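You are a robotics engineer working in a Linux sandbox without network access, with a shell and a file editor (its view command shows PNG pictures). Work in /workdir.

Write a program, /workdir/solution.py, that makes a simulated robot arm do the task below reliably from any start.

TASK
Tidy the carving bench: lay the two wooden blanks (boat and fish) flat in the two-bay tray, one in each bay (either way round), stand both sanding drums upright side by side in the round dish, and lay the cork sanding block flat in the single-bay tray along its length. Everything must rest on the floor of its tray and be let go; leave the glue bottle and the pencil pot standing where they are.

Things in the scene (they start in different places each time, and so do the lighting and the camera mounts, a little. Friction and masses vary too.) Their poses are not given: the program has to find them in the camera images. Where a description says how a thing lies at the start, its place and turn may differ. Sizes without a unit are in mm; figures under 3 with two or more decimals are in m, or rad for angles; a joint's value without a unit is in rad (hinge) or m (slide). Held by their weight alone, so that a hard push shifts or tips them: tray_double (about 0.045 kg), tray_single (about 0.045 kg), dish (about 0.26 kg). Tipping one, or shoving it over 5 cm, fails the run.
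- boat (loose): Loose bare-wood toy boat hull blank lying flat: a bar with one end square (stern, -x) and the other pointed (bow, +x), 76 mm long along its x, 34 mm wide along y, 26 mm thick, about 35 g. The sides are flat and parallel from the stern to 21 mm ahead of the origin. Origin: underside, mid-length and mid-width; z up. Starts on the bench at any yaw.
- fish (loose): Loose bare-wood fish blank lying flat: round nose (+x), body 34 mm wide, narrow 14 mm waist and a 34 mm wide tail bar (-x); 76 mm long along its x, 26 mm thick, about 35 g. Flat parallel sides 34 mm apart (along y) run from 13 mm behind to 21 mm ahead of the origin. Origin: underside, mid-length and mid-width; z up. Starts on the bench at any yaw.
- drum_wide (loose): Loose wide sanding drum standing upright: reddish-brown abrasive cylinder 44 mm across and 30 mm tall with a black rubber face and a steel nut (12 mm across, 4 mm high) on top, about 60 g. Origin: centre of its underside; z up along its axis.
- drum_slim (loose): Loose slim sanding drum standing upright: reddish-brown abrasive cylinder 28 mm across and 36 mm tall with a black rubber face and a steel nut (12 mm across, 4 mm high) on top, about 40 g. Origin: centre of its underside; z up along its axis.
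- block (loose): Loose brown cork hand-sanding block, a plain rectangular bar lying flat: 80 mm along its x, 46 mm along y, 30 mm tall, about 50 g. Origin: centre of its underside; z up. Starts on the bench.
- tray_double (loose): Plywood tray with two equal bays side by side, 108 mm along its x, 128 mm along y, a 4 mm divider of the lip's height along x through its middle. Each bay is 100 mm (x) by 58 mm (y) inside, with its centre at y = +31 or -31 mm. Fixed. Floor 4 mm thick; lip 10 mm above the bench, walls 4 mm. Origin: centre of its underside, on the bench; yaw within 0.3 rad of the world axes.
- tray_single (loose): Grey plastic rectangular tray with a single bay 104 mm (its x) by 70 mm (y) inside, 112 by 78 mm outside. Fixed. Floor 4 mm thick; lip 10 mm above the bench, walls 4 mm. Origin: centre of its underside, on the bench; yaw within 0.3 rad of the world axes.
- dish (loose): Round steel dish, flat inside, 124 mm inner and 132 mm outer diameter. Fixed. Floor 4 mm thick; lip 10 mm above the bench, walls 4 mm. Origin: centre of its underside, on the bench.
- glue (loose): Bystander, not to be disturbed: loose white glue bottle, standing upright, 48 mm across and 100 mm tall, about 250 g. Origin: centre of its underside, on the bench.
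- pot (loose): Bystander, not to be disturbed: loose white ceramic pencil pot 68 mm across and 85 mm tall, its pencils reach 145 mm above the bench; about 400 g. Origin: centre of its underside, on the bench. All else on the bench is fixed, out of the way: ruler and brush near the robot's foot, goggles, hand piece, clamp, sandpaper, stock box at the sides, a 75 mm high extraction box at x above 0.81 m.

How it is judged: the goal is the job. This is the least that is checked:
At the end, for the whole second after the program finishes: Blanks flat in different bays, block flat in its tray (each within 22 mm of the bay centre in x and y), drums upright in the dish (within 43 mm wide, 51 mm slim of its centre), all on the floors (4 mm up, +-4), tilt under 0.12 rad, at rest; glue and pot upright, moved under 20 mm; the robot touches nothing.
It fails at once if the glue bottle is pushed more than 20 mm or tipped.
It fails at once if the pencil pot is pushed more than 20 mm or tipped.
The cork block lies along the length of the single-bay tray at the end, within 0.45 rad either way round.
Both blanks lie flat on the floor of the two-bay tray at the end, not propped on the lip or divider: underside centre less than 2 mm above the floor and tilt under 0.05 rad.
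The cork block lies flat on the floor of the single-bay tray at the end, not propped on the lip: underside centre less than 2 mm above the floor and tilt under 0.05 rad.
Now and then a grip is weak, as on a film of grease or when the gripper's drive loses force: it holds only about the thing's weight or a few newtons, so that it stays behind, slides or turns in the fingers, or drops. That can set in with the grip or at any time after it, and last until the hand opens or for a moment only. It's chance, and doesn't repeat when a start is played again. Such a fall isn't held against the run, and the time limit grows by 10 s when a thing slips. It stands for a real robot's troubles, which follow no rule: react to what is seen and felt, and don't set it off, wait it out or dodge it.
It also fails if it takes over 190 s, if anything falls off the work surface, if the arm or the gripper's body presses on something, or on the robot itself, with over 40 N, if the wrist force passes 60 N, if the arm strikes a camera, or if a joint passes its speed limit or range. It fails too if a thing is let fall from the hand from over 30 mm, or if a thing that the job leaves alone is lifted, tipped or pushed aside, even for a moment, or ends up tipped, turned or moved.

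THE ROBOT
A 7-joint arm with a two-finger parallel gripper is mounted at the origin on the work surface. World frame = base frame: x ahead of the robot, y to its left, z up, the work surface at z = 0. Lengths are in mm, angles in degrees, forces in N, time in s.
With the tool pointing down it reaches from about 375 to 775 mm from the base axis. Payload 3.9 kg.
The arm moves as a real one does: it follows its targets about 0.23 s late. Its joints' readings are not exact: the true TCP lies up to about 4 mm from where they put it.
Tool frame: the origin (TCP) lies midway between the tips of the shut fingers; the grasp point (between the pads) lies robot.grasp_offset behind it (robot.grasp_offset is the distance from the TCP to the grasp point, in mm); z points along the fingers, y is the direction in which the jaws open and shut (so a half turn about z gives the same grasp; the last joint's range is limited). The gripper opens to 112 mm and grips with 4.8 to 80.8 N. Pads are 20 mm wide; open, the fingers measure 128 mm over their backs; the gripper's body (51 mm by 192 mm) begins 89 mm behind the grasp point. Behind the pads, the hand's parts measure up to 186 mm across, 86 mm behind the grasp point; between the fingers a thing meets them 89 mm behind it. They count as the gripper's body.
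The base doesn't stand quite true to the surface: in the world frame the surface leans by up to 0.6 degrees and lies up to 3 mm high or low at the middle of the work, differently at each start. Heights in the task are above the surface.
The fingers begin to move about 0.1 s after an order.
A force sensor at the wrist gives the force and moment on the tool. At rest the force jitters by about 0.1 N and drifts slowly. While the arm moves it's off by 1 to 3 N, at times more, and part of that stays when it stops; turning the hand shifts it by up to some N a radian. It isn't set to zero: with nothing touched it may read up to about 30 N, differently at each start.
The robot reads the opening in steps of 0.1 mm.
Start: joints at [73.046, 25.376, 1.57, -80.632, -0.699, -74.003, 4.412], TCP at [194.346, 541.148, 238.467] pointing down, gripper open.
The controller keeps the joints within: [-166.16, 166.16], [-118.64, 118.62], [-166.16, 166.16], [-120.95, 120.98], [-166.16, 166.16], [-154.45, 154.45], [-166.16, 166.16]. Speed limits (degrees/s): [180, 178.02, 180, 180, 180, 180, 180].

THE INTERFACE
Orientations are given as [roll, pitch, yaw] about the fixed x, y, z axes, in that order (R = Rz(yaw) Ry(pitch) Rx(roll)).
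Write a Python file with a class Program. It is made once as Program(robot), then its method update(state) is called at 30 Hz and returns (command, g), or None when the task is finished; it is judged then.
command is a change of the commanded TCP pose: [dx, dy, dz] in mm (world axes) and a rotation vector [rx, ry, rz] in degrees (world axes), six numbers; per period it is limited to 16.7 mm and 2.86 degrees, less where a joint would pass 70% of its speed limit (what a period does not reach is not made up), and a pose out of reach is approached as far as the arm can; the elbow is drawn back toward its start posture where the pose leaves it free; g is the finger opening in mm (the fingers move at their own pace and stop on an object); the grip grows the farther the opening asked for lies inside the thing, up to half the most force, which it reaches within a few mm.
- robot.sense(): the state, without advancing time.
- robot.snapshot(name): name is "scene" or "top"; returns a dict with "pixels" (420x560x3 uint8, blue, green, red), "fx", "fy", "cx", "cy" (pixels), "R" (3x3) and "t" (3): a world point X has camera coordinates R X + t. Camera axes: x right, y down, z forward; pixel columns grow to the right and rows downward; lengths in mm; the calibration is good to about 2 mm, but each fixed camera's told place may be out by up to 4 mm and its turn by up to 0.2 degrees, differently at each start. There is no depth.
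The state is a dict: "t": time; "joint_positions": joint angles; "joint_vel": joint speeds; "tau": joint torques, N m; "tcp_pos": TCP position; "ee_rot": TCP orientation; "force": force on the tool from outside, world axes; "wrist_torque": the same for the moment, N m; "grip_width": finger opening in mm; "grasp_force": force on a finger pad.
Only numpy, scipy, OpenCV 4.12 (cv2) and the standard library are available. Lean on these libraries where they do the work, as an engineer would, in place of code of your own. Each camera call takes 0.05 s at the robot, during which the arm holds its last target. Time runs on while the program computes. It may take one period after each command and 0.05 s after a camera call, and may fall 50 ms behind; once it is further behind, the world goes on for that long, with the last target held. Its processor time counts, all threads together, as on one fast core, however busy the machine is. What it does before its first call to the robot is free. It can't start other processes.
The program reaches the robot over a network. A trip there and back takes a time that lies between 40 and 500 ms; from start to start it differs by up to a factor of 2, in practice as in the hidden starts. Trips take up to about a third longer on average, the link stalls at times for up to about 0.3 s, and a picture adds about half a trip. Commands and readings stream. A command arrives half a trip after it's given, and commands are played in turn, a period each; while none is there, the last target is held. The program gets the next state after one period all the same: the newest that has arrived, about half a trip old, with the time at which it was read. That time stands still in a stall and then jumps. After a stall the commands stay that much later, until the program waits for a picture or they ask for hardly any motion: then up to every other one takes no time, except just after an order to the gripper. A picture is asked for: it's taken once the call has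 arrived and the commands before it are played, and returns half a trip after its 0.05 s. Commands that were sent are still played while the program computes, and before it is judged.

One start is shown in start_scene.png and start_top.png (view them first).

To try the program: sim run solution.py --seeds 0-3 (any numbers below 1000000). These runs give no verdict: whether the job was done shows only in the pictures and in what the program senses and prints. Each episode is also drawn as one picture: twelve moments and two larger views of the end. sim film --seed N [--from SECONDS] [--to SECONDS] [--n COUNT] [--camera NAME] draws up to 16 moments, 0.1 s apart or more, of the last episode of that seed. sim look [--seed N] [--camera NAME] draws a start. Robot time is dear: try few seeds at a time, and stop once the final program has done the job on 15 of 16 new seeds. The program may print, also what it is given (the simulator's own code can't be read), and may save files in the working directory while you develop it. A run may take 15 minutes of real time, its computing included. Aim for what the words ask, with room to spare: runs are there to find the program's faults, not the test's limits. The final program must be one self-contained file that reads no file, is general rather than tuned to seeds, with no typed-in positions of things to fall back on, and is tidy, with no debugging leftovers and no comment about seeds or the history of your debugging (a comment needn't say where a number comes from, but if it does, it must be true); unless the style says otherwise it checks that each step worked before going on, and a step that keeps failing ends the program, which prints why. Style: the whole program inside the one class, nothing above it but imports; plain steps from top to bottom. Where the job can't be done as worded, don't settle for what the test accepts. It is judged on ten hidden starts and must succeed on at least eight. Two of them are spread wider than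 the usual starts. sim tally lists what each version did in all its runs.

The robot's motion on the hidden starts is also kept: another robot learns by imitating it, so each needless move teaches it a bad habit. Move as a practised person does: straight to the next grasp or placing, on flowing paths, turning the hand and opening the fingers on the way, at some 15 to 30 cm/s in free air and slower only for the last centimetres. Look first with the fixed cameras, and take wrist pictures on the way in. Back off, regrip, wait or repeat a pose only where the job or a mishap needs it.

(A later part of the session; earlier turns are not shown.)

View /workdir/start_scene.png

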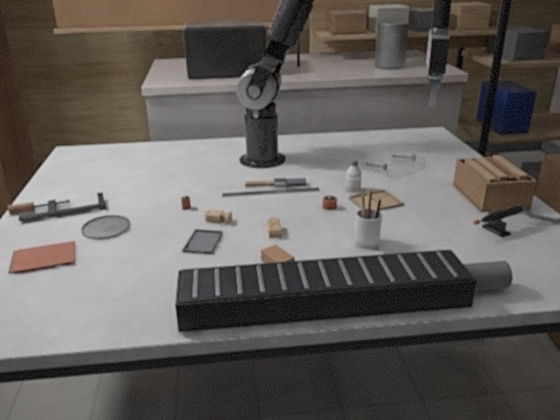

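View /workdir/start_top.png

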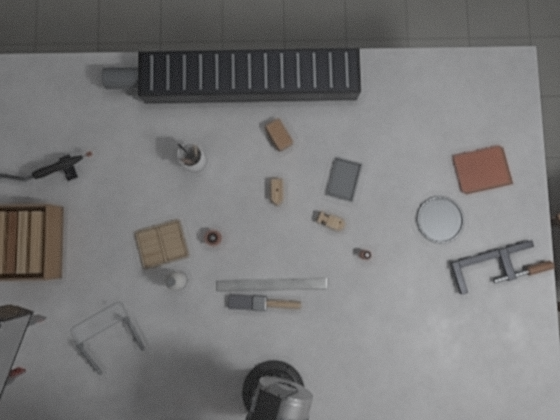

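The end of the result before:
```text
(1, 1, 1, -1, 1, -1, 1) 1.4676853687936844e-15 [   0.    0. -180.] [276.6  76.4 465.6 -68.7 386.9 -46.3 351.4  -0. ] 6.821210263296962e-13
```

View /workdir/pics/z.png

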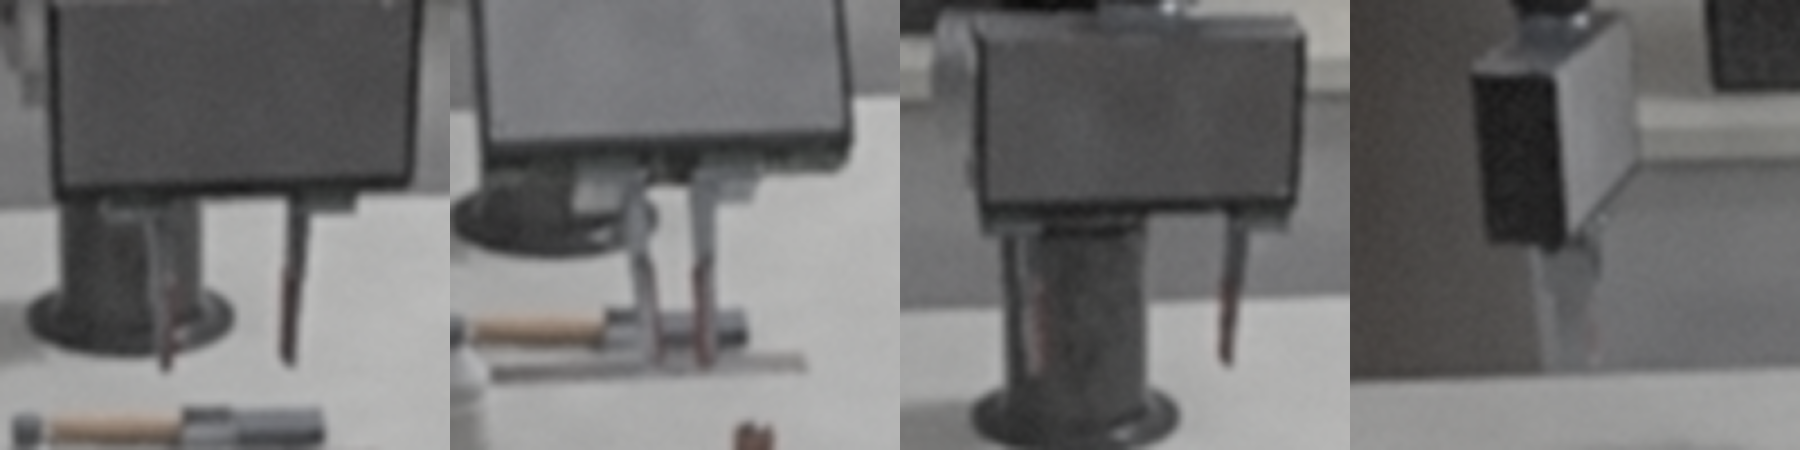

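```bash
cd /workdir; cat > dev/head.txt <<'E'
from itertools import product
from types import SimpleNamespace

import cv2
import numpy as np
from scipy.interpolate import BSpline
from scipy.ndimage import gaussian_filter1d
from scipy.optimize import approx_fprime, least_squares, linear_sum_assignment
from scipy.spatial.transform import Rotation


class Program:
    """Tidies the carving bench. The job is in tidy(); its steps and their tools follow it.

    Lengths are in mm, angles in rad. A pose is a pair (position, rotation matrix); a thing's
    position is the middle of its bounding box. Poses are in the world as the cameras see it;
    adding self.offset gives them as the arm reads them.
    """

    SIZE = {"boat": (76, 34, 26), "fish": (76, 34, 26), "block": (80, 46, 30),
            "drum_wide": (44, 44, 30), "drum_slim": (28, 28, 36),
            "tray_double": (108, 128, 10), "tray_single": (112, 78, 10), "dish": (132, 132, 10),
            "glue": (48, 48, 100), "pot": (68, 68, 145)}
    HOME = {"boat": "tray_double", "fish": "tray_double", "block": "tray_single",
            "drum_wide": "dish", "drum_slim": "dish"}
    PARTNER = {"boat": "fish", "fish": "boat", "drum_wide": "drum_slim", "drum_slim": "drum_wide"}
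    BAY_SIZE = {"tray_double": (100, 58), "tray_single": (104, 70)}
    BAY_Y = {"tray_double": (31, -31), "tray_single": (0,)}
    DRUM_SPOT = {"drum_wide": 22, "drum_slim": 30}  # distance from the middle of the dish
    TRAYS = ("tray_double", "tray_single", "dish")
    BYSTANDERS = ("pot", "glue")
    ROUND = ("drum_wide", "drum_slim", "dish", "glue", "pot")
    FLOOR = 4
    EXTRACTOR_X, EXTRACTOR_HEIGHT = 810, 75
    SHOULDER, UPPER_ARM, FOREARM, HAND = 277, 466, 387, 351  # fitted to the arm's own readings
    PERIOD = 1 / 30
    UP = np.array([0.0, 0.0, 1.0])

E
cat > dev/vision.txt <<'E'
    # ---------------------------------------------------------------- finding things

    def survey(self):
        """Finds all ten things, and keeps pictures of the bench without the five to be moved."""
        top, scene = self.look("top"), self.look("scene")
        for name in ("dish", "tray_single", "pot"):
            self.find_by_outline(name, [top, scene])
        self.find_by_colour(top)
        self.find_by_outline("glue", [top, scene])
        self.find_light(top)
        for name, pose in self.poses.items():
            views = [top, scene] if name in self.BYSTANDERS else [top]
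            self.poses[name], match = self.fit(name, pose, views)
            if match < 0.4:
                raise RuntimeError(f"the {name} cannot be made out in the pictures")
        self.align_cameras([top, scene])
        for view in (top, scene):
            shapes = [self.corners(name, self.poses[name]) for name in self.HOME]
            covered = self.cover(view, [np.vstack([s, self.shadow(s)]) for s in shapes], 2)
            empty = cv2.inpaint(view.image.astype(np.uint8), covered, 3, cv2.INPAINT_NS)
            self.empty[view.name] = empty.astype(np.float32)

    def find_by_outline(self, name, views):
        """Slides a grey thing's edges over the bench to where the pictures' edges agree best."""
        circle = self.circle(1, 24)
        if name == "tray_single":
            corners = self.rectangle(110, 76)
            rim = np.vstack([np.linspace(a, b, 8, endpoint=False)
                             for a, b in zip(corners, np.roll(corners, -1, 0))])
            rings, sides, yaws = [(rim, 8)], [], np.linspace(-0.4, 0.4, 9)
        elif name == "dish":
            rings, sides, yaws = [(65 * circle, 8)], [], [0]
        elif name == "pot":
            rings, sides, yaws = [(30 * circle, 85)], [(34, z) for z in range(10, 85, 12)], [0]
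        else:
            rings, yaws = [(11 * circle, 98), (24 * circle[::2], 55)], [0]
            sides = [(24, z) for z in range(5, 60, 8)] + [(11, z) for z in (88, 91, 94, 97)]
        step, grid = 3, np.mgrid[150:810:3, -640:640:3]
        free = self.in_work_area(*grid)
        for other, (pos, _) in self.poses.items():
            apart = (min(self.SIZE[other][:2]) + min(self.SIZE[name][:2])) / 2
            free &= np.hypot(grid[0] - pos[0], grid[1] - pos[1]) > apart
        best = -np.inf
        for yaw in yaws:
            votes = np.zeros(free.shape, np.float32)
            for view in views:
                if view.name == "top":
                    loops = [self.at_height(ring, z) @ self.turn(yaw).T for ring, z in rings]
                    edges = [edge for loop in loops
                             for edge in zip(loop, np.roll(loop, 1, 0) - np.roll(loop, -1, 0))]
                else:
                    edges = [(np.array([0, s * r, z]), self.UP) for r, z in sides for s in (1, -1)]
                for point, along in edges:
                    angle = 2 * np.arctan2(view.R[1] @ along, view.R[0] @ along)
                    first = view.R @ (point + [*grid[:, 0, 0], 0]) + view.t
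                    warp = view.K @ np.c_[step * view.R[:, 1], step * view.R[:, 0], first]
                    field = cv2.warpPerspective(view.edges, warp, free.shape[::-1],
                                                flags=cv2.INTER_LINEAR | cv2.WARP_INVERSE_MAP)
                    votes -= np.cos(angle) * field[..., 0] + np.sin(angle) * field[..., 1]
            if votes[free].max() > best:
                best = votes[free].max()
                pose = self.resting(name, grid[:, free][:, votes[free].argmax()], self.turn(yaw))
        self.poses[name] = pose

    def find_by_colour(self, top):
        """Shares out the warm-coloured patches among the wooden, cork and abrasive things."""
        names = ["tray_double", *self.HOME]
        warmth = self.warmth(top.image)
        warm = warmth - np.median(warmth) > 0.07
        warm &= self.cover(top, [self.corners("pot", self.poses["pot"])], 0) == 0
        patches = [p for p in self.patches(top, warm) if self.in_work_area(*p.xy)]
        matches, poses = np.zeros((len(names), len(patches))), {}
        for (i, name), (j, patch) in product(enumerate(names), enumerate(patches)):
            excess = np.sort(patch.size) - np.sort(self.SIZE[name][:2])
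            if excess.min() < -14 or excess.max() > 28:
                continue
            if name == "tray_double":
                yaws = [(patch.yaw + np.pi / 4) % (np.pi / 2) - np.pi / 4]
            else:
                yaws = [patch.yaw, patch.yaw + np.pi] if name in ("boat", "fish") else [patch.yaw]
            for yaw in yaws:
                pose, match = self.fit(name, self.resting(name, patch.xy, self.turn(yaw)), [top])
                if match > matches[i, j]:
                    matches[i, j], poses[i, j] = match, pose
        for i, j in zip(*linear_sum_assignment(matches, maximize=True)):
            if matches[i, j] > 0:
                self.poses[names[i]] = poses[i, j]
        missing = [name for name in names if name not in self.poses]
        if missing:
            raise RuntimeError(f"not found in the pictures: {', '.join(missing)}")

    def find_light(self, top):
        """Finds how far and which way the shadows fall, per mm of height."""
        windows = {name: self.window(top, name, self.poses[name], 11) for name in self.HOME}

        def misfit(light):
            self.light = np.asarray(light)
            return np.concatenate([self.residual(window, name, self.poses[name]).ravel()
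                                   for name, window in windows.items()])

        start = min(self.circle(0.6, 10), key=lambda light: np.sum(misfit(light) ** 2))
        self.light = least_squares(misfit, start, lambda x: approx_fprime(x, misfit, 0.05),
                                   max_nfev=6).x

    def align_cameras(self, views):
        """Adjusts both mounts and the bench plane, within their tolerances, until the views agree."""
        sightings = []
        for name in (*self.HOME, *self.TRAYS):
            pose, match = self.fit(name, self.poses[name], views[1:])
            if match > 0.7 and self.window(views[1], name, pose).seen > 0.7:
                sightings.append((name, 1, self.project(views[1], pose[0])))
        sightings += [(name, 0, self.project(views[0], pos)) for name, (pos, _) in self.poses.items()]
        told, found = [(view.R, view.t) for view in views], dict(self.poses)

        def misfit(x):
            self.plane = x[12:15] * [1.7, 0.005, 0.005]
            for view, mount, error in zip(views, told, x[:12].reshape(2, 6)):
                turn = Rotation.from_rotvec(0.0015 * error[:3]).as_matrix()
                view.R, view.t = turn @ mount[0], turn @ mount[1] + 2.0 * error[3:]
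            for (name, (pos, rot)), shift in zip(found.items(), x[15:].reshape(-1, 2)):
                xy = pos[:2] + shift
                self.poses[name] = np.array([*xy, self.bench(xy) + self.SIZE[name][2] / 2]), rot
            errors = [(self.project(views[i], self.poses[name][0]) - pixel) / 0.3
                      for name, i, pixel in sightings]
            return np.concatenate([x[:15], *errors])

        misfit(least_squares(misfit, np.zeros(15 + 2 * len(found)), loss="soft_l1", f_scale=2,
                             ftol=1e-3).x)
        self.mounts = {view.name: (view.R, view.t) for view in views}

    def patches(self, view, mask):
        """The place, size and direction of each patch of a mask, taken to be at a low thing's top."""
        mask = cv2.morphologyEx(mask.astype(np.uint8), cv2.MORPH_CLOSE, np.ones((3, 3)))
        to_bench = np.linalg.inv(view.K @ np.c_[view.R[:, :2], view.t + 15 * view.R[:, 2]])
        patches = []
        for contour in cv2.findContours(mask, cv2.RETR_EXTERNAL, cv2.CHAIN_APPROX_NONE)[0]:
            if cv2.contourArea(cv2.convexHull(contour)) > 25:
                outline = cv2.perspectiveTransform(contour.astype(np.float32), to_bench)
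                xy, size, angle = cv2.minAreaRect(outline)
                yaw = np.radians(angle if size[0] > size[1] else angle + 90)
                patches.append(SimpleNamespace(xy=np.array(xy), size=size, yaw=yaw))
        return patches

    @staticmethod
    def in_work_area(x, y):
        """Whether a place is in the arm's reach, in front of it and short of the bench's sides."""
        return (np.hypot(x, y) > 360) & (np.hypot(x, y) < 790) & (np.abs(y) < 2.2 * x)

    @staticmethod
    def warmth(image):
        """How much redder than blue each pixel is, whatever its brightness."""
        blue, _, red = cv2.split(cv2.GaussianBlur(image, (0, 0), 0.8))
        return (red - blue) / (red + blue + 10)

    # ---------------------------------------------------------------- matching models to pictures

    def look(self, camera):
        """Takes a picture. Its edge field holds each edge's strength at twice its normal's angle."""
        shot = self.robot.snapshot(camera)
        R, t = self.mounts.get(camera, (shot["R"], shot["t"]))
        K = np.array([[shot["fx"], 0, shot["cx"]], [0, shot["fy"], shot["cy"]], [0, 0, 1]])
        image = shot["pixels"].astype(np.float32)
        down, right = np.gradient(cv2.GaussianBlur(image.mean(2), (0, 0), 0.7))
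        edges = np.dstack([right ** 2 - down ** 2, 2 * right * down])
        edges /= (right ** 2 + down ** 2 + 9)[..., None]
        self.views[camera] = SimpleNamespace(name=camera, image=image, edges=edges, K=K,
                                             R=np.array(R), t=np.array(t))
        view = self.views[camera]
        extractor = np.array(list(product((self.EXTRACTOR_X, 1000), (-600, 600),
                                          (0, self.EXTRACTOR_HEIGHT))))
        view.hidden = self.cover(view, [extractor, *self.arm_shapes(self.target)], 1)
        return view

    def fit(self, name, pose, views, rounds=8):
        """Shifts and turns a pose until it matches the pictures. Returns it and the match, 0 to 1."""
        windows = [self.window(view, name, pose) for view in views]
        windows = [window for window in windows if window.seen > 0.4]
        if not windows:
            return pose, 0.0

        def moved(x):
            return pose[0] + [x[0], x[1], 0], self.turn(x[2] / 35) @ pose[1]

        def misfit(x):
            return np.concatenate([3 * x, *(self.residual(w, name, moved(x)).ravel() for w in windows)])

        best = moved(least_squares(misfit, np.zeros(3), lambda x: approx_fprime(x, misfit, 1.2),
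                                   x_scale=6, ftol=3e-3, max_nfev=rounds).x)
        left = sum(np.sum(self.residual(window, name, best) ** 2) for window in windows)
        return best, 1 - left / sum(window.variance for window in windows)

    def window(self, view, name, pose, border=5):
        """The pixels on and around a thing that neither the arm nor another thing covers."""
        shape = self.corners(name, pose)
        others = [self.corners(other, at) for other, at in self.poses.items()
                  if other != name and not (self.empty and other in self.TRAYS)]
        free = (view.hidden | self.cover(view, others, 1)) == 0
        around = self.cover(view, [shape], border)
        left, top, width, height = cv2.boundingRect(around)
        crop = np.s_[top:top + height, left:left + width]
        inside = self.cover(view, [shape], 0)[crop] > 0
        if not (inside & free[crop]).any():
            return SimpleNamespace(seen=0.0)
        used = (around[crop] > 0) & free[crop]
        # Colour counts for more than brightness, which shading and shadows disturb.
        weights = np.eye(3) - 0.2
        pixels = view.image[crop][used] @ weights
        empty = self.empty[view.name][crop][used] @ weights if self.empty else 0 * pixels
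        ramp = np.c_[np.argwhere(used) / 30, np.ones(len(pixels))]
        return SimpleNamespace(view=view, corner=(left, top), used=used, pixels=pixels, empty=empty,
                               ramp=ramp, seen=free[crop][inside].mean(),
                               variance=np.sum(self.unexplained(ramp, pixels - empty) ** 2) + 1)

    def residual(self, window, name, pose):
        """What is left of a window once the thing and its shadow are drawn in the best colours."""
        model, view, fine = self.models[name], window.view, 3
        points, normals = self.corners(name, pose), model.normals @ pose[1].T
        height, width = window.used.shape
        pixels = self.project(view, np.vstack([points, self.shadow(points)]))
        pixels = np.int32(16 * ((pixels - window.corner + 0.5) * fine - 0.5))
        labels = np.zeros((height * fine, width * fine), np.uint8)
        cv2.fillConvexPoly(labels, cv2.convexHull(pixels[len(points):][model.drawn]), 1, shift=4)
        facing = np.sum((-view.t @ view.R - points[model.anchors]) * normals, axis=1) > 0
        for face in np.flatnonzero(facing):
            cv2.fillPoly(labels, [pixels[loop] for loop in model.faces[face]], int(face) + 2, shift=4)
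        # Layers: shadow, shading by the normal's x and y, then one for each paint.
        table = np.zeros((len(normals) + 2, 3 + model.paints.shape[1]), np.float32)
        table[1, 0], table[2:, 1:3], table[2:, 3:] = 1, normals[:, :2], model.paints
        layers = cv2.resize(table.take(labels, axis=0), (width, height), interpolation=cv2.INTER_AREA)
        layers = cv2.GaussianBlur(layers, (5, 5), 0.8)[window.used]
        bare = 1 - layers[:, 3:].sum(axis=1, keepdims=True)
        return self.unexplained(np.hstack([layers, window.ramp]), window.pixels - bare * window.empty)

    @staticmethod
    def unexplained(layers, pixels):
        """The pixels less their best mix of the layers."""
        normal = layers.T @ layers + 0.01 * np.eye(layers.shape[1])
        return pixels - layers @ np.linalg.solve(normal, layers.T @ pixels)

    def cover(self, view, shapes, border):
        """A mask of the convex outlines of sets of points, grown by a border in pixels."""
        mask = np.zeros(view.image.shape[:2], np.uint8)
        for shape in shapes:
            hull = cv2.convexHull(np.int32(np.round(self.project(view, shape))))
            cv2.fillConvexPoly(mask, hull, 1)
            cv2.polylines(mask, [hull], True, 1, max(2 * border, 1))
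        return mask

    def shadow(self, points):
        """Where the shadows of a thing's points fall on what it stands on."""
        return points + np.outer(points[:, 2] - points[:, 2].min(), [*self.light, -1])

    @staticmethod
    def project(view, points):
        rays = (points @ view.R.T + view.t) @ view.K.T
        return rays[..., :2] / rays[..., 2:]

    # ---------------------------------------------------------------- shapes

    def build_model(self, name):
        """A thing's flat faces in drawing order. Faces with the same paint share a colour."""
        length, width, height = self.SIZE[name]
        faces = []

        def lid(z, paint, *outlines, normal=self.UP):
            faces.append(([self.at_height(outline, z) for outline in outlines], normal, paint))

        def wall(outline, low, high, paint, taper=1.0):
            foot, head = self.at_height(outline, low), self.at_height(taper * outline, high)
            for i in range(len(outline)):
                normal = np.cross(foot[i] - foot[i - 1], head[i] - foot[i])
                quad = np.array([foot[i - 1], foot[i], head[i], head[i - 1]])
                faces.append(([quad], normal / np.linalg.norm(normal), paint))

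        def mirrored(half):
            return np.array([(x, -y) for x, y in half] + [(x, y) for x, y in half[::-1]], float)

        if name == "boat":
            outline = mirrored([(-38, 17), (21, 17), (38, 0.5)])
        elif name == "fish":
            outline = mirrored([(-38, 17), (-27, 17), (-27, 7), (-13, 7), (-13, 17), (21, 17),
                                (29, 15), (35, 10), (38, 3)])
        else:
            outline = self.circle(width / 2) if name in self.ROUND else self.rectangle(length, width)
        if name in self.TRAYS:
            bays = [self.circle(width / 2 - 4)] if name == "dish" else [
                self.rectangle(*self.BAY_SIZE[name]) + [0, y] for y in self.BAY_Y[name]]
            lid(self.FLOOR, 2, outline)
            for bay in bays:
                wall(bay[::-1], self.FLOOR, height, 0)
            wall(outline, 0, height, 0)
            lid(height, 1, outline, *bays)
        elif name == "glue":
            wall(outline, 0, 62, 0)
            wall(outline, 62, 86, 1, taper=0.45)
            wall(self.circle(11), 86, height, 2)
            lid(height, 2, self.circle(11))
        elif name == "pot":
            wall(outline, 0, 85, 0)
            lid(85, 1, outline)
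            lid(85, 2, self.circle(30))
        else:
            wall(outline, 0, height, 0)
            lid(0, 1, outline, normal=-self.UP)
            lid(height, 1, outline)
        if name in self.DRUM_SPOT:
            lid(height, 2, self.circle(0.38 * width))
            wall(self.circle(6, 6), height, height + 4, 3)
            lid(height + 4, 3, self.circle(6, 6))
        loops = [loop for face, _, _ in faces for loop in face]
        drawn = np.arange(sum(map(len, loops)))
        numbers = iter(np.split(drawn, np.cumsum([len(loop) for loop in loops])))
        indices = [[next(numbers) for _ in face] for face, _, _ in faces]
        if name == "pot":
            loops.append(self.at_height(outline, height))  # the room that the pencils take
        paints = [paint for _, _, paint in faces]
        return SimpleNamespace(points=np.vstack(loops) - [0, 0, height / 2], drawn=drawn, faces=indices,
                               anchors=[face[0][0] for face in indices],
                               normals=np.array([normal for _, normal, _ in faces]),
                               paints=np.eye(max(paints) + 1)[paints])

    def arm_shapes(self, hand):
        """Rough outlines of the fingers, hand and arm, to tell what they hide from a camera."""
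        pos, rot = hand
        wrist, shoulder = pos - self.HAND * rot[:, 2], self.SHOULDER * self.UP
        span = np.linalg.norm(wrist - shoulder)
        along = (wrist - shoulder) / span
        left = np.cross(self.UP, along) / np.hypot(*along[:2])
        ahead = (self.UPPER_ARM ** 2 - self.FOREARM ** 2 + span ** 2) / (2 * span)
        raised = np.sqrt(max(self.UPPER_ARM ** 2 - ahead ** 2, 0))
        elbow = shoulder + ahead * along + raised * np.cross(along, left)
        ball = np.array([p for p in product((-1.0, 0, 1), repeat=3) if any(p)])
        ball /= np.linalg.norm(ball, axis=1, keepdims=True)
        jaw = self.opening / 2 + 14
        fingers = np.array(list(product((-18, 18), (-jaw, jaw), (5, -100)))) @ rot.T + pos
        body = np.array(list(product((-33, 33), (-103, 103), (-92, -210)))) @ rot.T + pos
        return [fingers, body, np.vstack([pos - 210 * rot[:, 2] + 40 * ball, wrist + 45 * ball]),
                np.vstack([wrist + 50 * left + 80 * ball, elbow + 65 * left + 65 * ball]),
                np.vstack([elbow + 110 * left + 115 * ball, shoulder + 50 * left + 100 * ball])]

    def corners(self, name, pose):
        return self.models[name].points @ pose[1].T + pose[0]

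    def bench(self, xy):
        """The height of the bench at a place."""
        return self.plane @ [1, xy[0] - 550, xy[1]]

    def half_height(self, name, rot):
        return np.abs(rot[2]) @ self.SIZE[name] / 2

    def resting(self, name, xy, rot):
        """The pose of a thing lying at a place, on the bench or on the floor of a tray there."""
        ground = np.array([*xy, self.bench(xy)])
        in_tray = name in self.HOME and any(self.distance(tray, ground + 5 * self.UP) < 0
                                            for tray in self.TRAYS if tray in self.poses)
        return ground + (self.half_height(name, rot) + self.FLOOR * in_tray) * self.UP, rot

    def distance(self, name, points):
        """Signed distances of points from a thing's bounding box or cylinder."""
        pos, rot = self.poses[name]
        local, half = np.abs((points - pos) @ rot), np.array(self.SIZE[name]) / 2
        x, y, z = np.moveaxis(local - half, -1, 0)
        if name in self.ROUND:
            x, y = np.hypot(local[..., 0], local[..., 1]) - half[0], -half[1]
        outside = np.sqrt(np.maximum(x, 0) ** 2 + np.maximum(y, 0) ** 2 + np.maximum(z, 0) ** 2)
        return outside + np.minimum(np.maximum(np.maximum(x, y), z), 0)

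    @staticmethod
    def turn(yaw):
        return cv2.Rodrigues(np.array([0.0, 0.0, yaw]))[0]

    @staticmethod
    def circle(radius, count=20):
        angles = np.linspace(0, 2 * np.pi, count, endpoint=False)
        return radius * np.c_[np.cos(angles), np.sin(angles)]

    @staticmethod
    def rectangle(length, width):
        return np.array([(-1, -1), (1, -1), (1, 1), (-1, 1)]) * [length / 2, width / 2]

    @staticmethod
    def at_height(outline, z):
        return np.c_[outline, np.full(len(outline), z)]
E
cat > dev/job.txt <<'E'
    def __init__(self, robot):
        self.robot = robot
        self.models = {name: self.build_model(name) for name in self.SIZE}
        self.poses, self.views, self.mounts, self.empty = {}, {}, {}, {}
        self.plane, self.light = np.zeros(3), np.zeros(2)
        cv2.setNumThreads(1)
E
cat > dev/tv.py <<'E'
import os; os.environ['OPENBLAS_NUM_THREADS']='1'
import sys,pickle,time,numpy as np,cv2
sys.path.insert(0,'/workdir')
from solution import Program,Rotation
np.set_printoptions(precision=2,suppress=True,linewidth=200)
class Rb:
    grasp_offset=11.5
    def __init__(s,d,k=0): s.d=d;s.k=k
    def snapshot(s,n): return s.d[n][s.k]
    def sense(s): return s.d['state']
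def mk(d,k=0):
    p=Program(Rb(d,k)); st=d['state']; p.target=(st['tcp_pos'],Rotation.from_euler('xyz',st['ee_rot'],degrees=True).as_matrix()); p.opening=112; return p
def tile(p,v,n,pose,S=3,W=56):
    c=p.project(v,pose[0]).round(); im=cv2.getRectSubPix(v.image.astype('u1'),(W+1,W+1),tuple(c)); im=cv2.resize(im,None,fx=S,fy=S,interpolation=cv2.INTER_CUBIC)
    px=(p.project(v,p.corners(n,pose))-c+W/2+.5)*S-.5
    for q in px.round().astype(int):
        if 0<=q.min() and q.max()<len(im): im[q[1],q[0]]=(0,255,0)
    return im
if __name__=='__main__':
  rows=[]
  for s in range(int(sys.argv[1]),int(sys.argv[2])):
    d=pickle.load(open(f'/workdir/data/s{s}.pkl','rb')); p=mk(d); t=time.process_time()
    try: p.survey()
    except RuntimeError as e: print(s,e); continue
    t=time.process_time()-t; p.empty={}
    ft=[p.fit(n,p.poses[n],[p.views['top']]) for n in p.SIZE]; fs=[p.fit(n,p.poses[n],[p.views['scene']]) for n in p.SIZE]
    print(s,'%.2fs'%t,p.light,p.plane*[1,57,57],np.array([f[1] for f in ft]),np.array([np.linalg.norm(a[0][0]-b[0][0]) for a,b in zip(ft,fs)]).round(1))
    rows.append(np.hstack([tile(p,p.views['top'],n,p.poses[n]) for n in p.SIZE]+[tile(p,p.views['scene'],'glue',p.poses['glue'])]))
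  for k in range(0,len(rows),8): cv2.imwrite(f'/workdir/pics/m{k//8}.png',np.vstack(rows[k:k+8]))
E
cat dev/head.txt dev/job.txt dev/vision.txt > solution.py; python3 dev/tv.py 0 24
```

View /workdir/pics/m0.png

```text
0 0.95s [ 0.41 -0.72] [ 1.24 -0.08  0.14] [0.84 0.76 0.95 0.96 0.95 0.92 0.95 0.9  0.91 0.84] [ 6.3  6.   5.7 11.8 12.   2.   0.4 10.8  7.6 10.9]
1 0.93s [ 0.58 -0.32] [-1.26 -0.27  0.04] [0.91 0.89 0.89 0.96 0.93 0.89 0.95 0.91 0.6  0.85] [2.  3.  2.9 0.6 2.3 0.1 0.3 0.9 9.6 1.5]
2 0.86s [-0.22 -0.69] [ 0.45 -0.3   0.15] [0.89 0.85 0.89 0.94 0.95 0.93 0.96 0.9  0.91 0.89] [0.1 0.4 4.2 1.6 4.7 1.2 2.  1.9 7.8 4. ]
3 0.89s [-0.49 -0.61] [-0.3   0.14  0.07] [0.85 0.84 0.92 0.96 0.93 0.86 0.95 0.86 0.8  0.91] [0.  0.4 0.2 0.  0.1 0.  0.8 0.7 6.5 2.6]
4 0.96s [ 0.69 -0.01] [ 0.58 -0.21  0.36] [0.77 0.82 0.9  0.95 0.97 0.9  0.94 0.9  0.93 0.78] [ 4.9  4.2  4.8  6.8  8.6  6.   4.5  6.8  0.  13.9]
5 0.89s [ 0.16 -0.7 ] [-0.36 -0.16  0.4 ] [0.83 0.79 0.9  0.96 0.96 0.64 0.96 0.95 0.62 0.76] [0.6 3.3 0.8 0.2 1.3 3.1 1.6 0.  4.1 3.2]
6 0.85s [ 0.71 -0.1 ] [ 0.11 -0.09  0.07] [0.74 0.72 0.91 0.93 0.94 0.9  0.96 0.84 0.86 0.82] [5.7 1.  2.4 0.6 1.4 0.2 1.2 0.5 1.2 4.2]
7 0.95s [-0.65 -0.2 ] [ 0.8  -0.21  0.17] [0.88 0.82 0.92 0.93 0.96 0.87 0.97 0.88 0.89 0.93] [0.5 3.7 2.7 2.3 0.  6.6 0.2 1.5 1.4 7. ]
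8 0.94s [0.54 0.43] [-0.53 -0.3   0.12] [0.79 0.82 0.92 0.9  0.95 0.93 0.91 0.85 0.93 0.87] [5.7 0.2 2.4 3.5 1.7 1.5 4.9 2.8 4.2 0.7]
9 0.93s [ 0.27 -0.69] [ 0.53 -0.17 -0.16] [0.81 0.8  0.92 0.95 0.94 0.87 0.96 0.89 0.91 0.72] [3.1 0.9 3.8 1.2 2.1 0.7 0.7 1.2 3.4 0.4]
10 0.94s [ 0.53 -0.41] [-0.54 -0.09  0.13] [0.8  0.8  0.9  0.82 0.95 0.83 0.96 0.87 0.93 0.78] [0.6 0.9 1.7 2.4 1.7 0.1 0.2 0.3 1.1 3.9]
11 not found in the pictures: drum_slim
12 0.95s [-0.06  0.76] [-1.05  0.09 -0.2 ] [0.84 0.81 0.91 0.94 0.92 0.86 0.95 0.73 0.89 0.87] [0.9 3.8 0.1 1.4 1.5 2.  1.  2.8 5.5 2.2]
13 not found in the pictures: drum_slim
14 0.93s [-0.57  0.15] [-0.62 -0.06 -0.05] [0.87 0.8  0.95 0.96 0.94 0.92 0.96 0.8  0.79 0.84] [0.9 1.1 1.1 1.2 2.5 0.4 0.  1.4 4.7 3.5]
15 not found in the pictures: drum_slim
16 1.00s [0.16 0.61] [-1.29 -0.11 -0.06] [0.76 0.78 0.88 0.94 0.68 0.89 0.95 0.71 0.8  0.78] [ 0.9  2.5  0.3  1.5 11.2  3.4  1.1  2.4  5.3  2.6]
17 0.95s [ 0.25 -0.61] [-1.16 -0.    0.39] [0.87 0.8  0.92 0.96 0.85 0.92 0.97 0.93 0.9  0.87] [2.5 3.9 1.1 2.2 4.2 0.7 2.  1.2 2.7 1.3]
18 0.99s [ 0.73 -0.13] [-0.24 -0.   -0.  ] [0.84 0.83 0.91 0.95 0.92 0.83 0.95 0.89 0.81 0.8 ] [4.7 2.3 1.  1.5 1.7 0.9 0.4 0.4 0.8 1. ]
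19 0.85s [0.04 0.51] [ 0.59  0.04 -0.16] [0.72 0.86 0.94 0.96 0.88 0.89 0.93 0.84 0.93 0.73] [ 6.1  2.1  0.9  1.9  0.   1.3  0.6  2.4  2.2 12.8]
20 not found in the pictures: drum_wide
21 0.91s [-0.55 -0.37] [ 0.79 -0.44 -0.24] [0.84 0.77 0.93 0.95 0.96 0.68 0.96 0.88 0.9  0.91] [3.3 2.3 0.1 2.1 1.3 0.2 0.6 2.5 1.4 5.6]
22 not found in the pictures: drum_slim
23 0.86s [-0.53  0.17] [ 0.25 -0.09 -0.08] [0.86 0.87 0.9  0.94 0.88 0.86 0.95 0.88 0.83 0.87] [0.5 0.8 2.8 0.4 0.8 0.  1.6 1.3 2.6 5.3]
```

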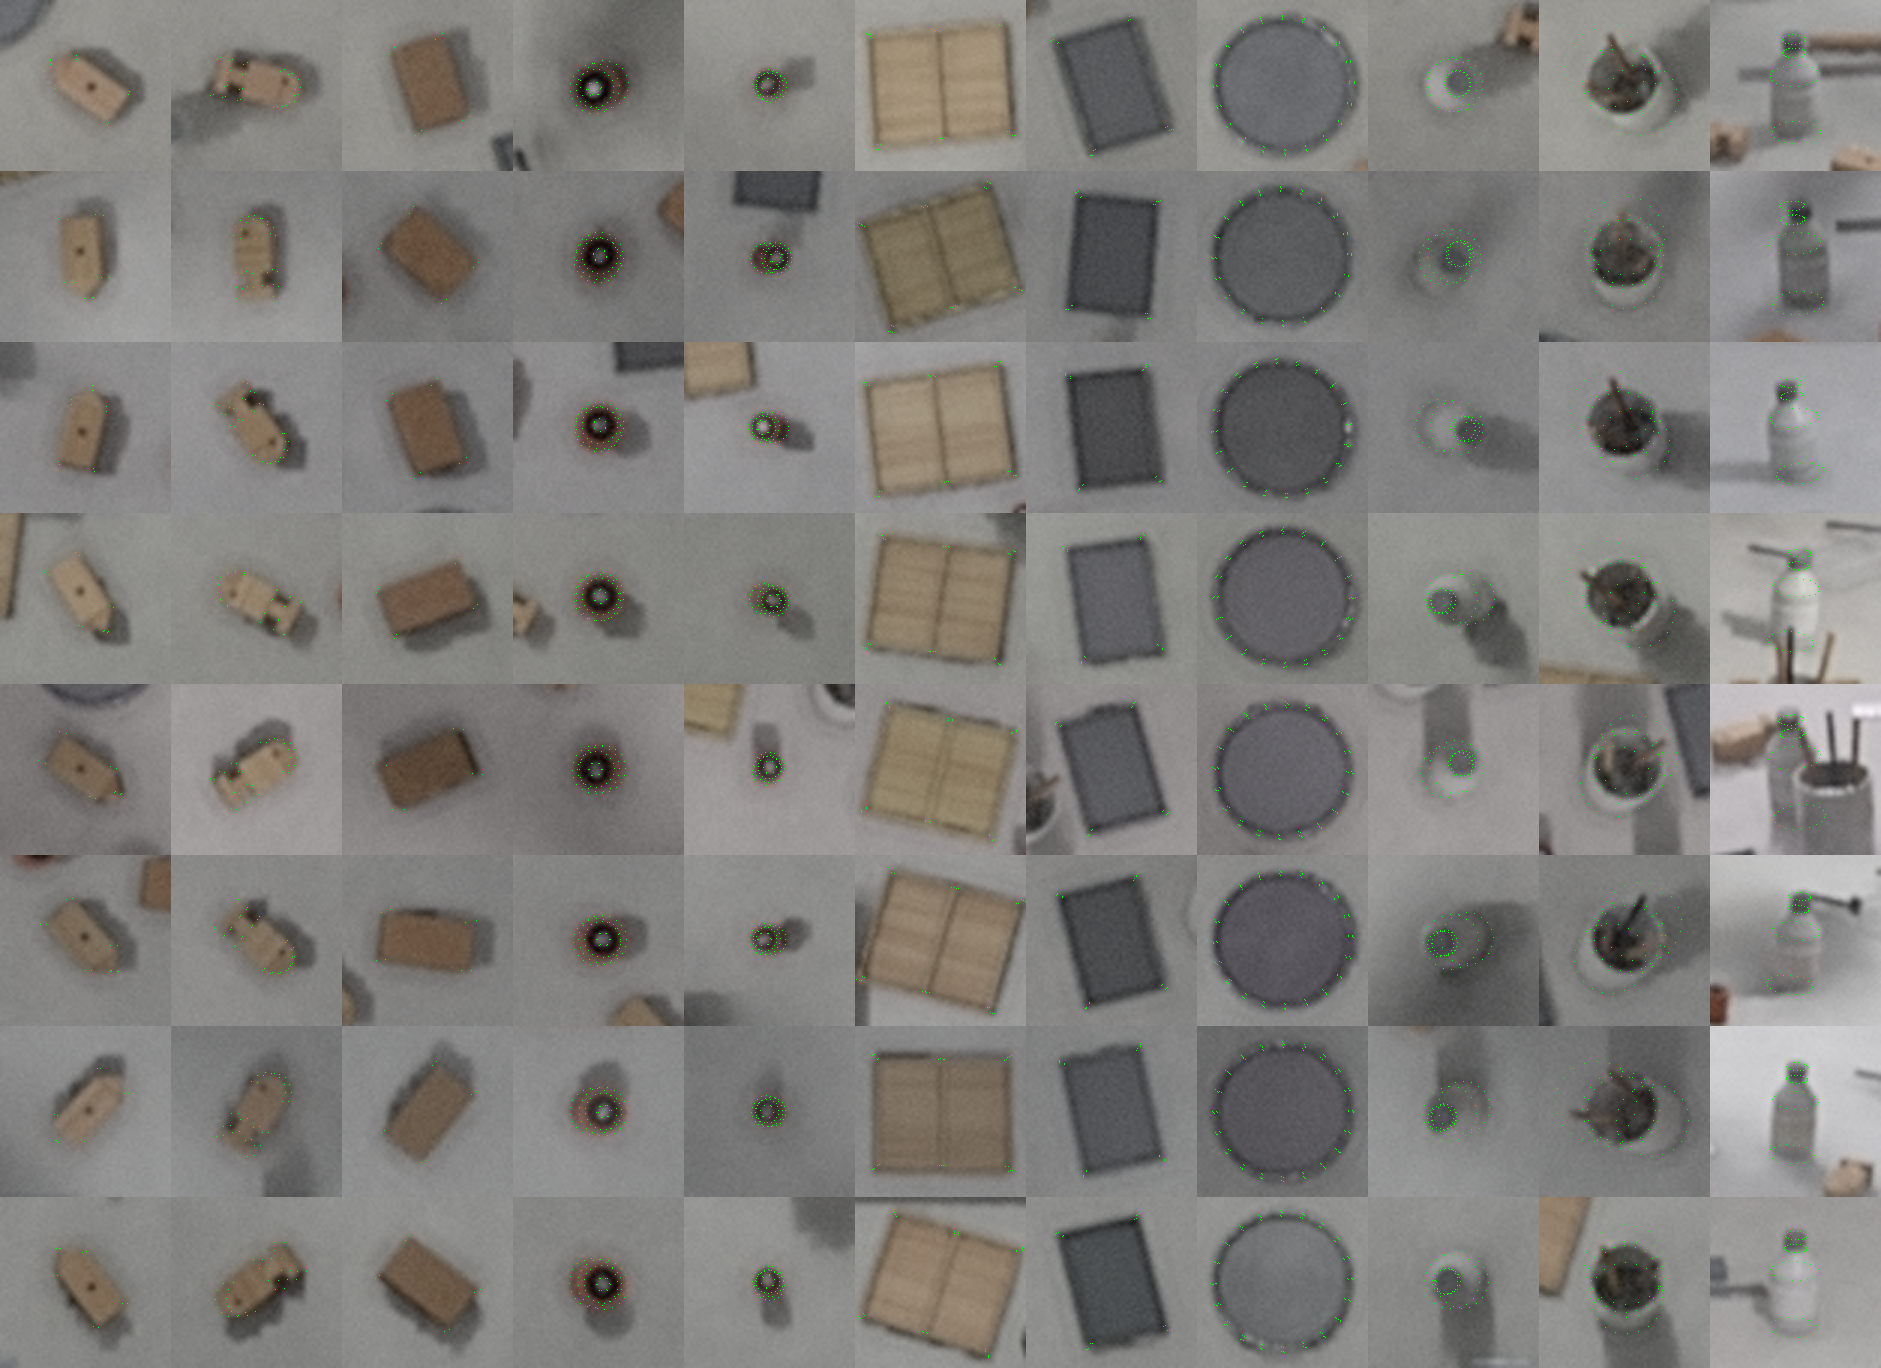

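```bash
cd /workdir; cat > dev/t2.py <<'E'
from tv import *
o=[]
for s in (11,13,15,20,22,18):
    d=pickle.load(open(f'/workdir/data/s{s}.pkl','rb')); p=mk(d); v=p.look('top'); w=p.warmth(v.image); w-=np.median(w)
    im=np.dstack([np.clip(w*1000+60,0,255)]*3); im[w>.035,0]=0; im[w>.07,1]=0
    o.append(cv2.resize(im[100:320,60:500],None,fx=2,fy=2,interpolation=0))
for s in (0,4):
    d=pickle.load(open(f'/workdir/data/s{s}.pkl','rb')); p=mk(d); p.survey(); v=p.views['scene']
    o.append(cv2.resize(np.vstack([np.hstack([tile(p,v,n,p.poses[n]) for n in list(p.SIZE)[k:k+5]]) for k in (0,5)]),(880,440)))
cv2.imwrite('/workdir/pics/z.png',np.vstack([np.hstack(o[i:i+2]) for i in range(0,8,2)]))
log,pp=pickle.load(open('/workdir/data/mv.pkl','rb'));o=[]
for st,a,b in [pp[i] for i in (0,1,5)]:
    p=mk({'state':st,'top':[a],'scene':[b]}); r=[]
    for c in('top','scene'):
        v=p.look(c); im=v.image.copy(); im[v.hidden>0,2]+=50; r.append(im)
    o.append(np.vstack(r))
cv2.imwrite('/workdir/pics/m1.png',np.hstack(o))
E
python3 dev/t2.py 2>&1 | grep -v WARN
```

View /workdir/pics/z.png

View /workdir/pics/m1.png

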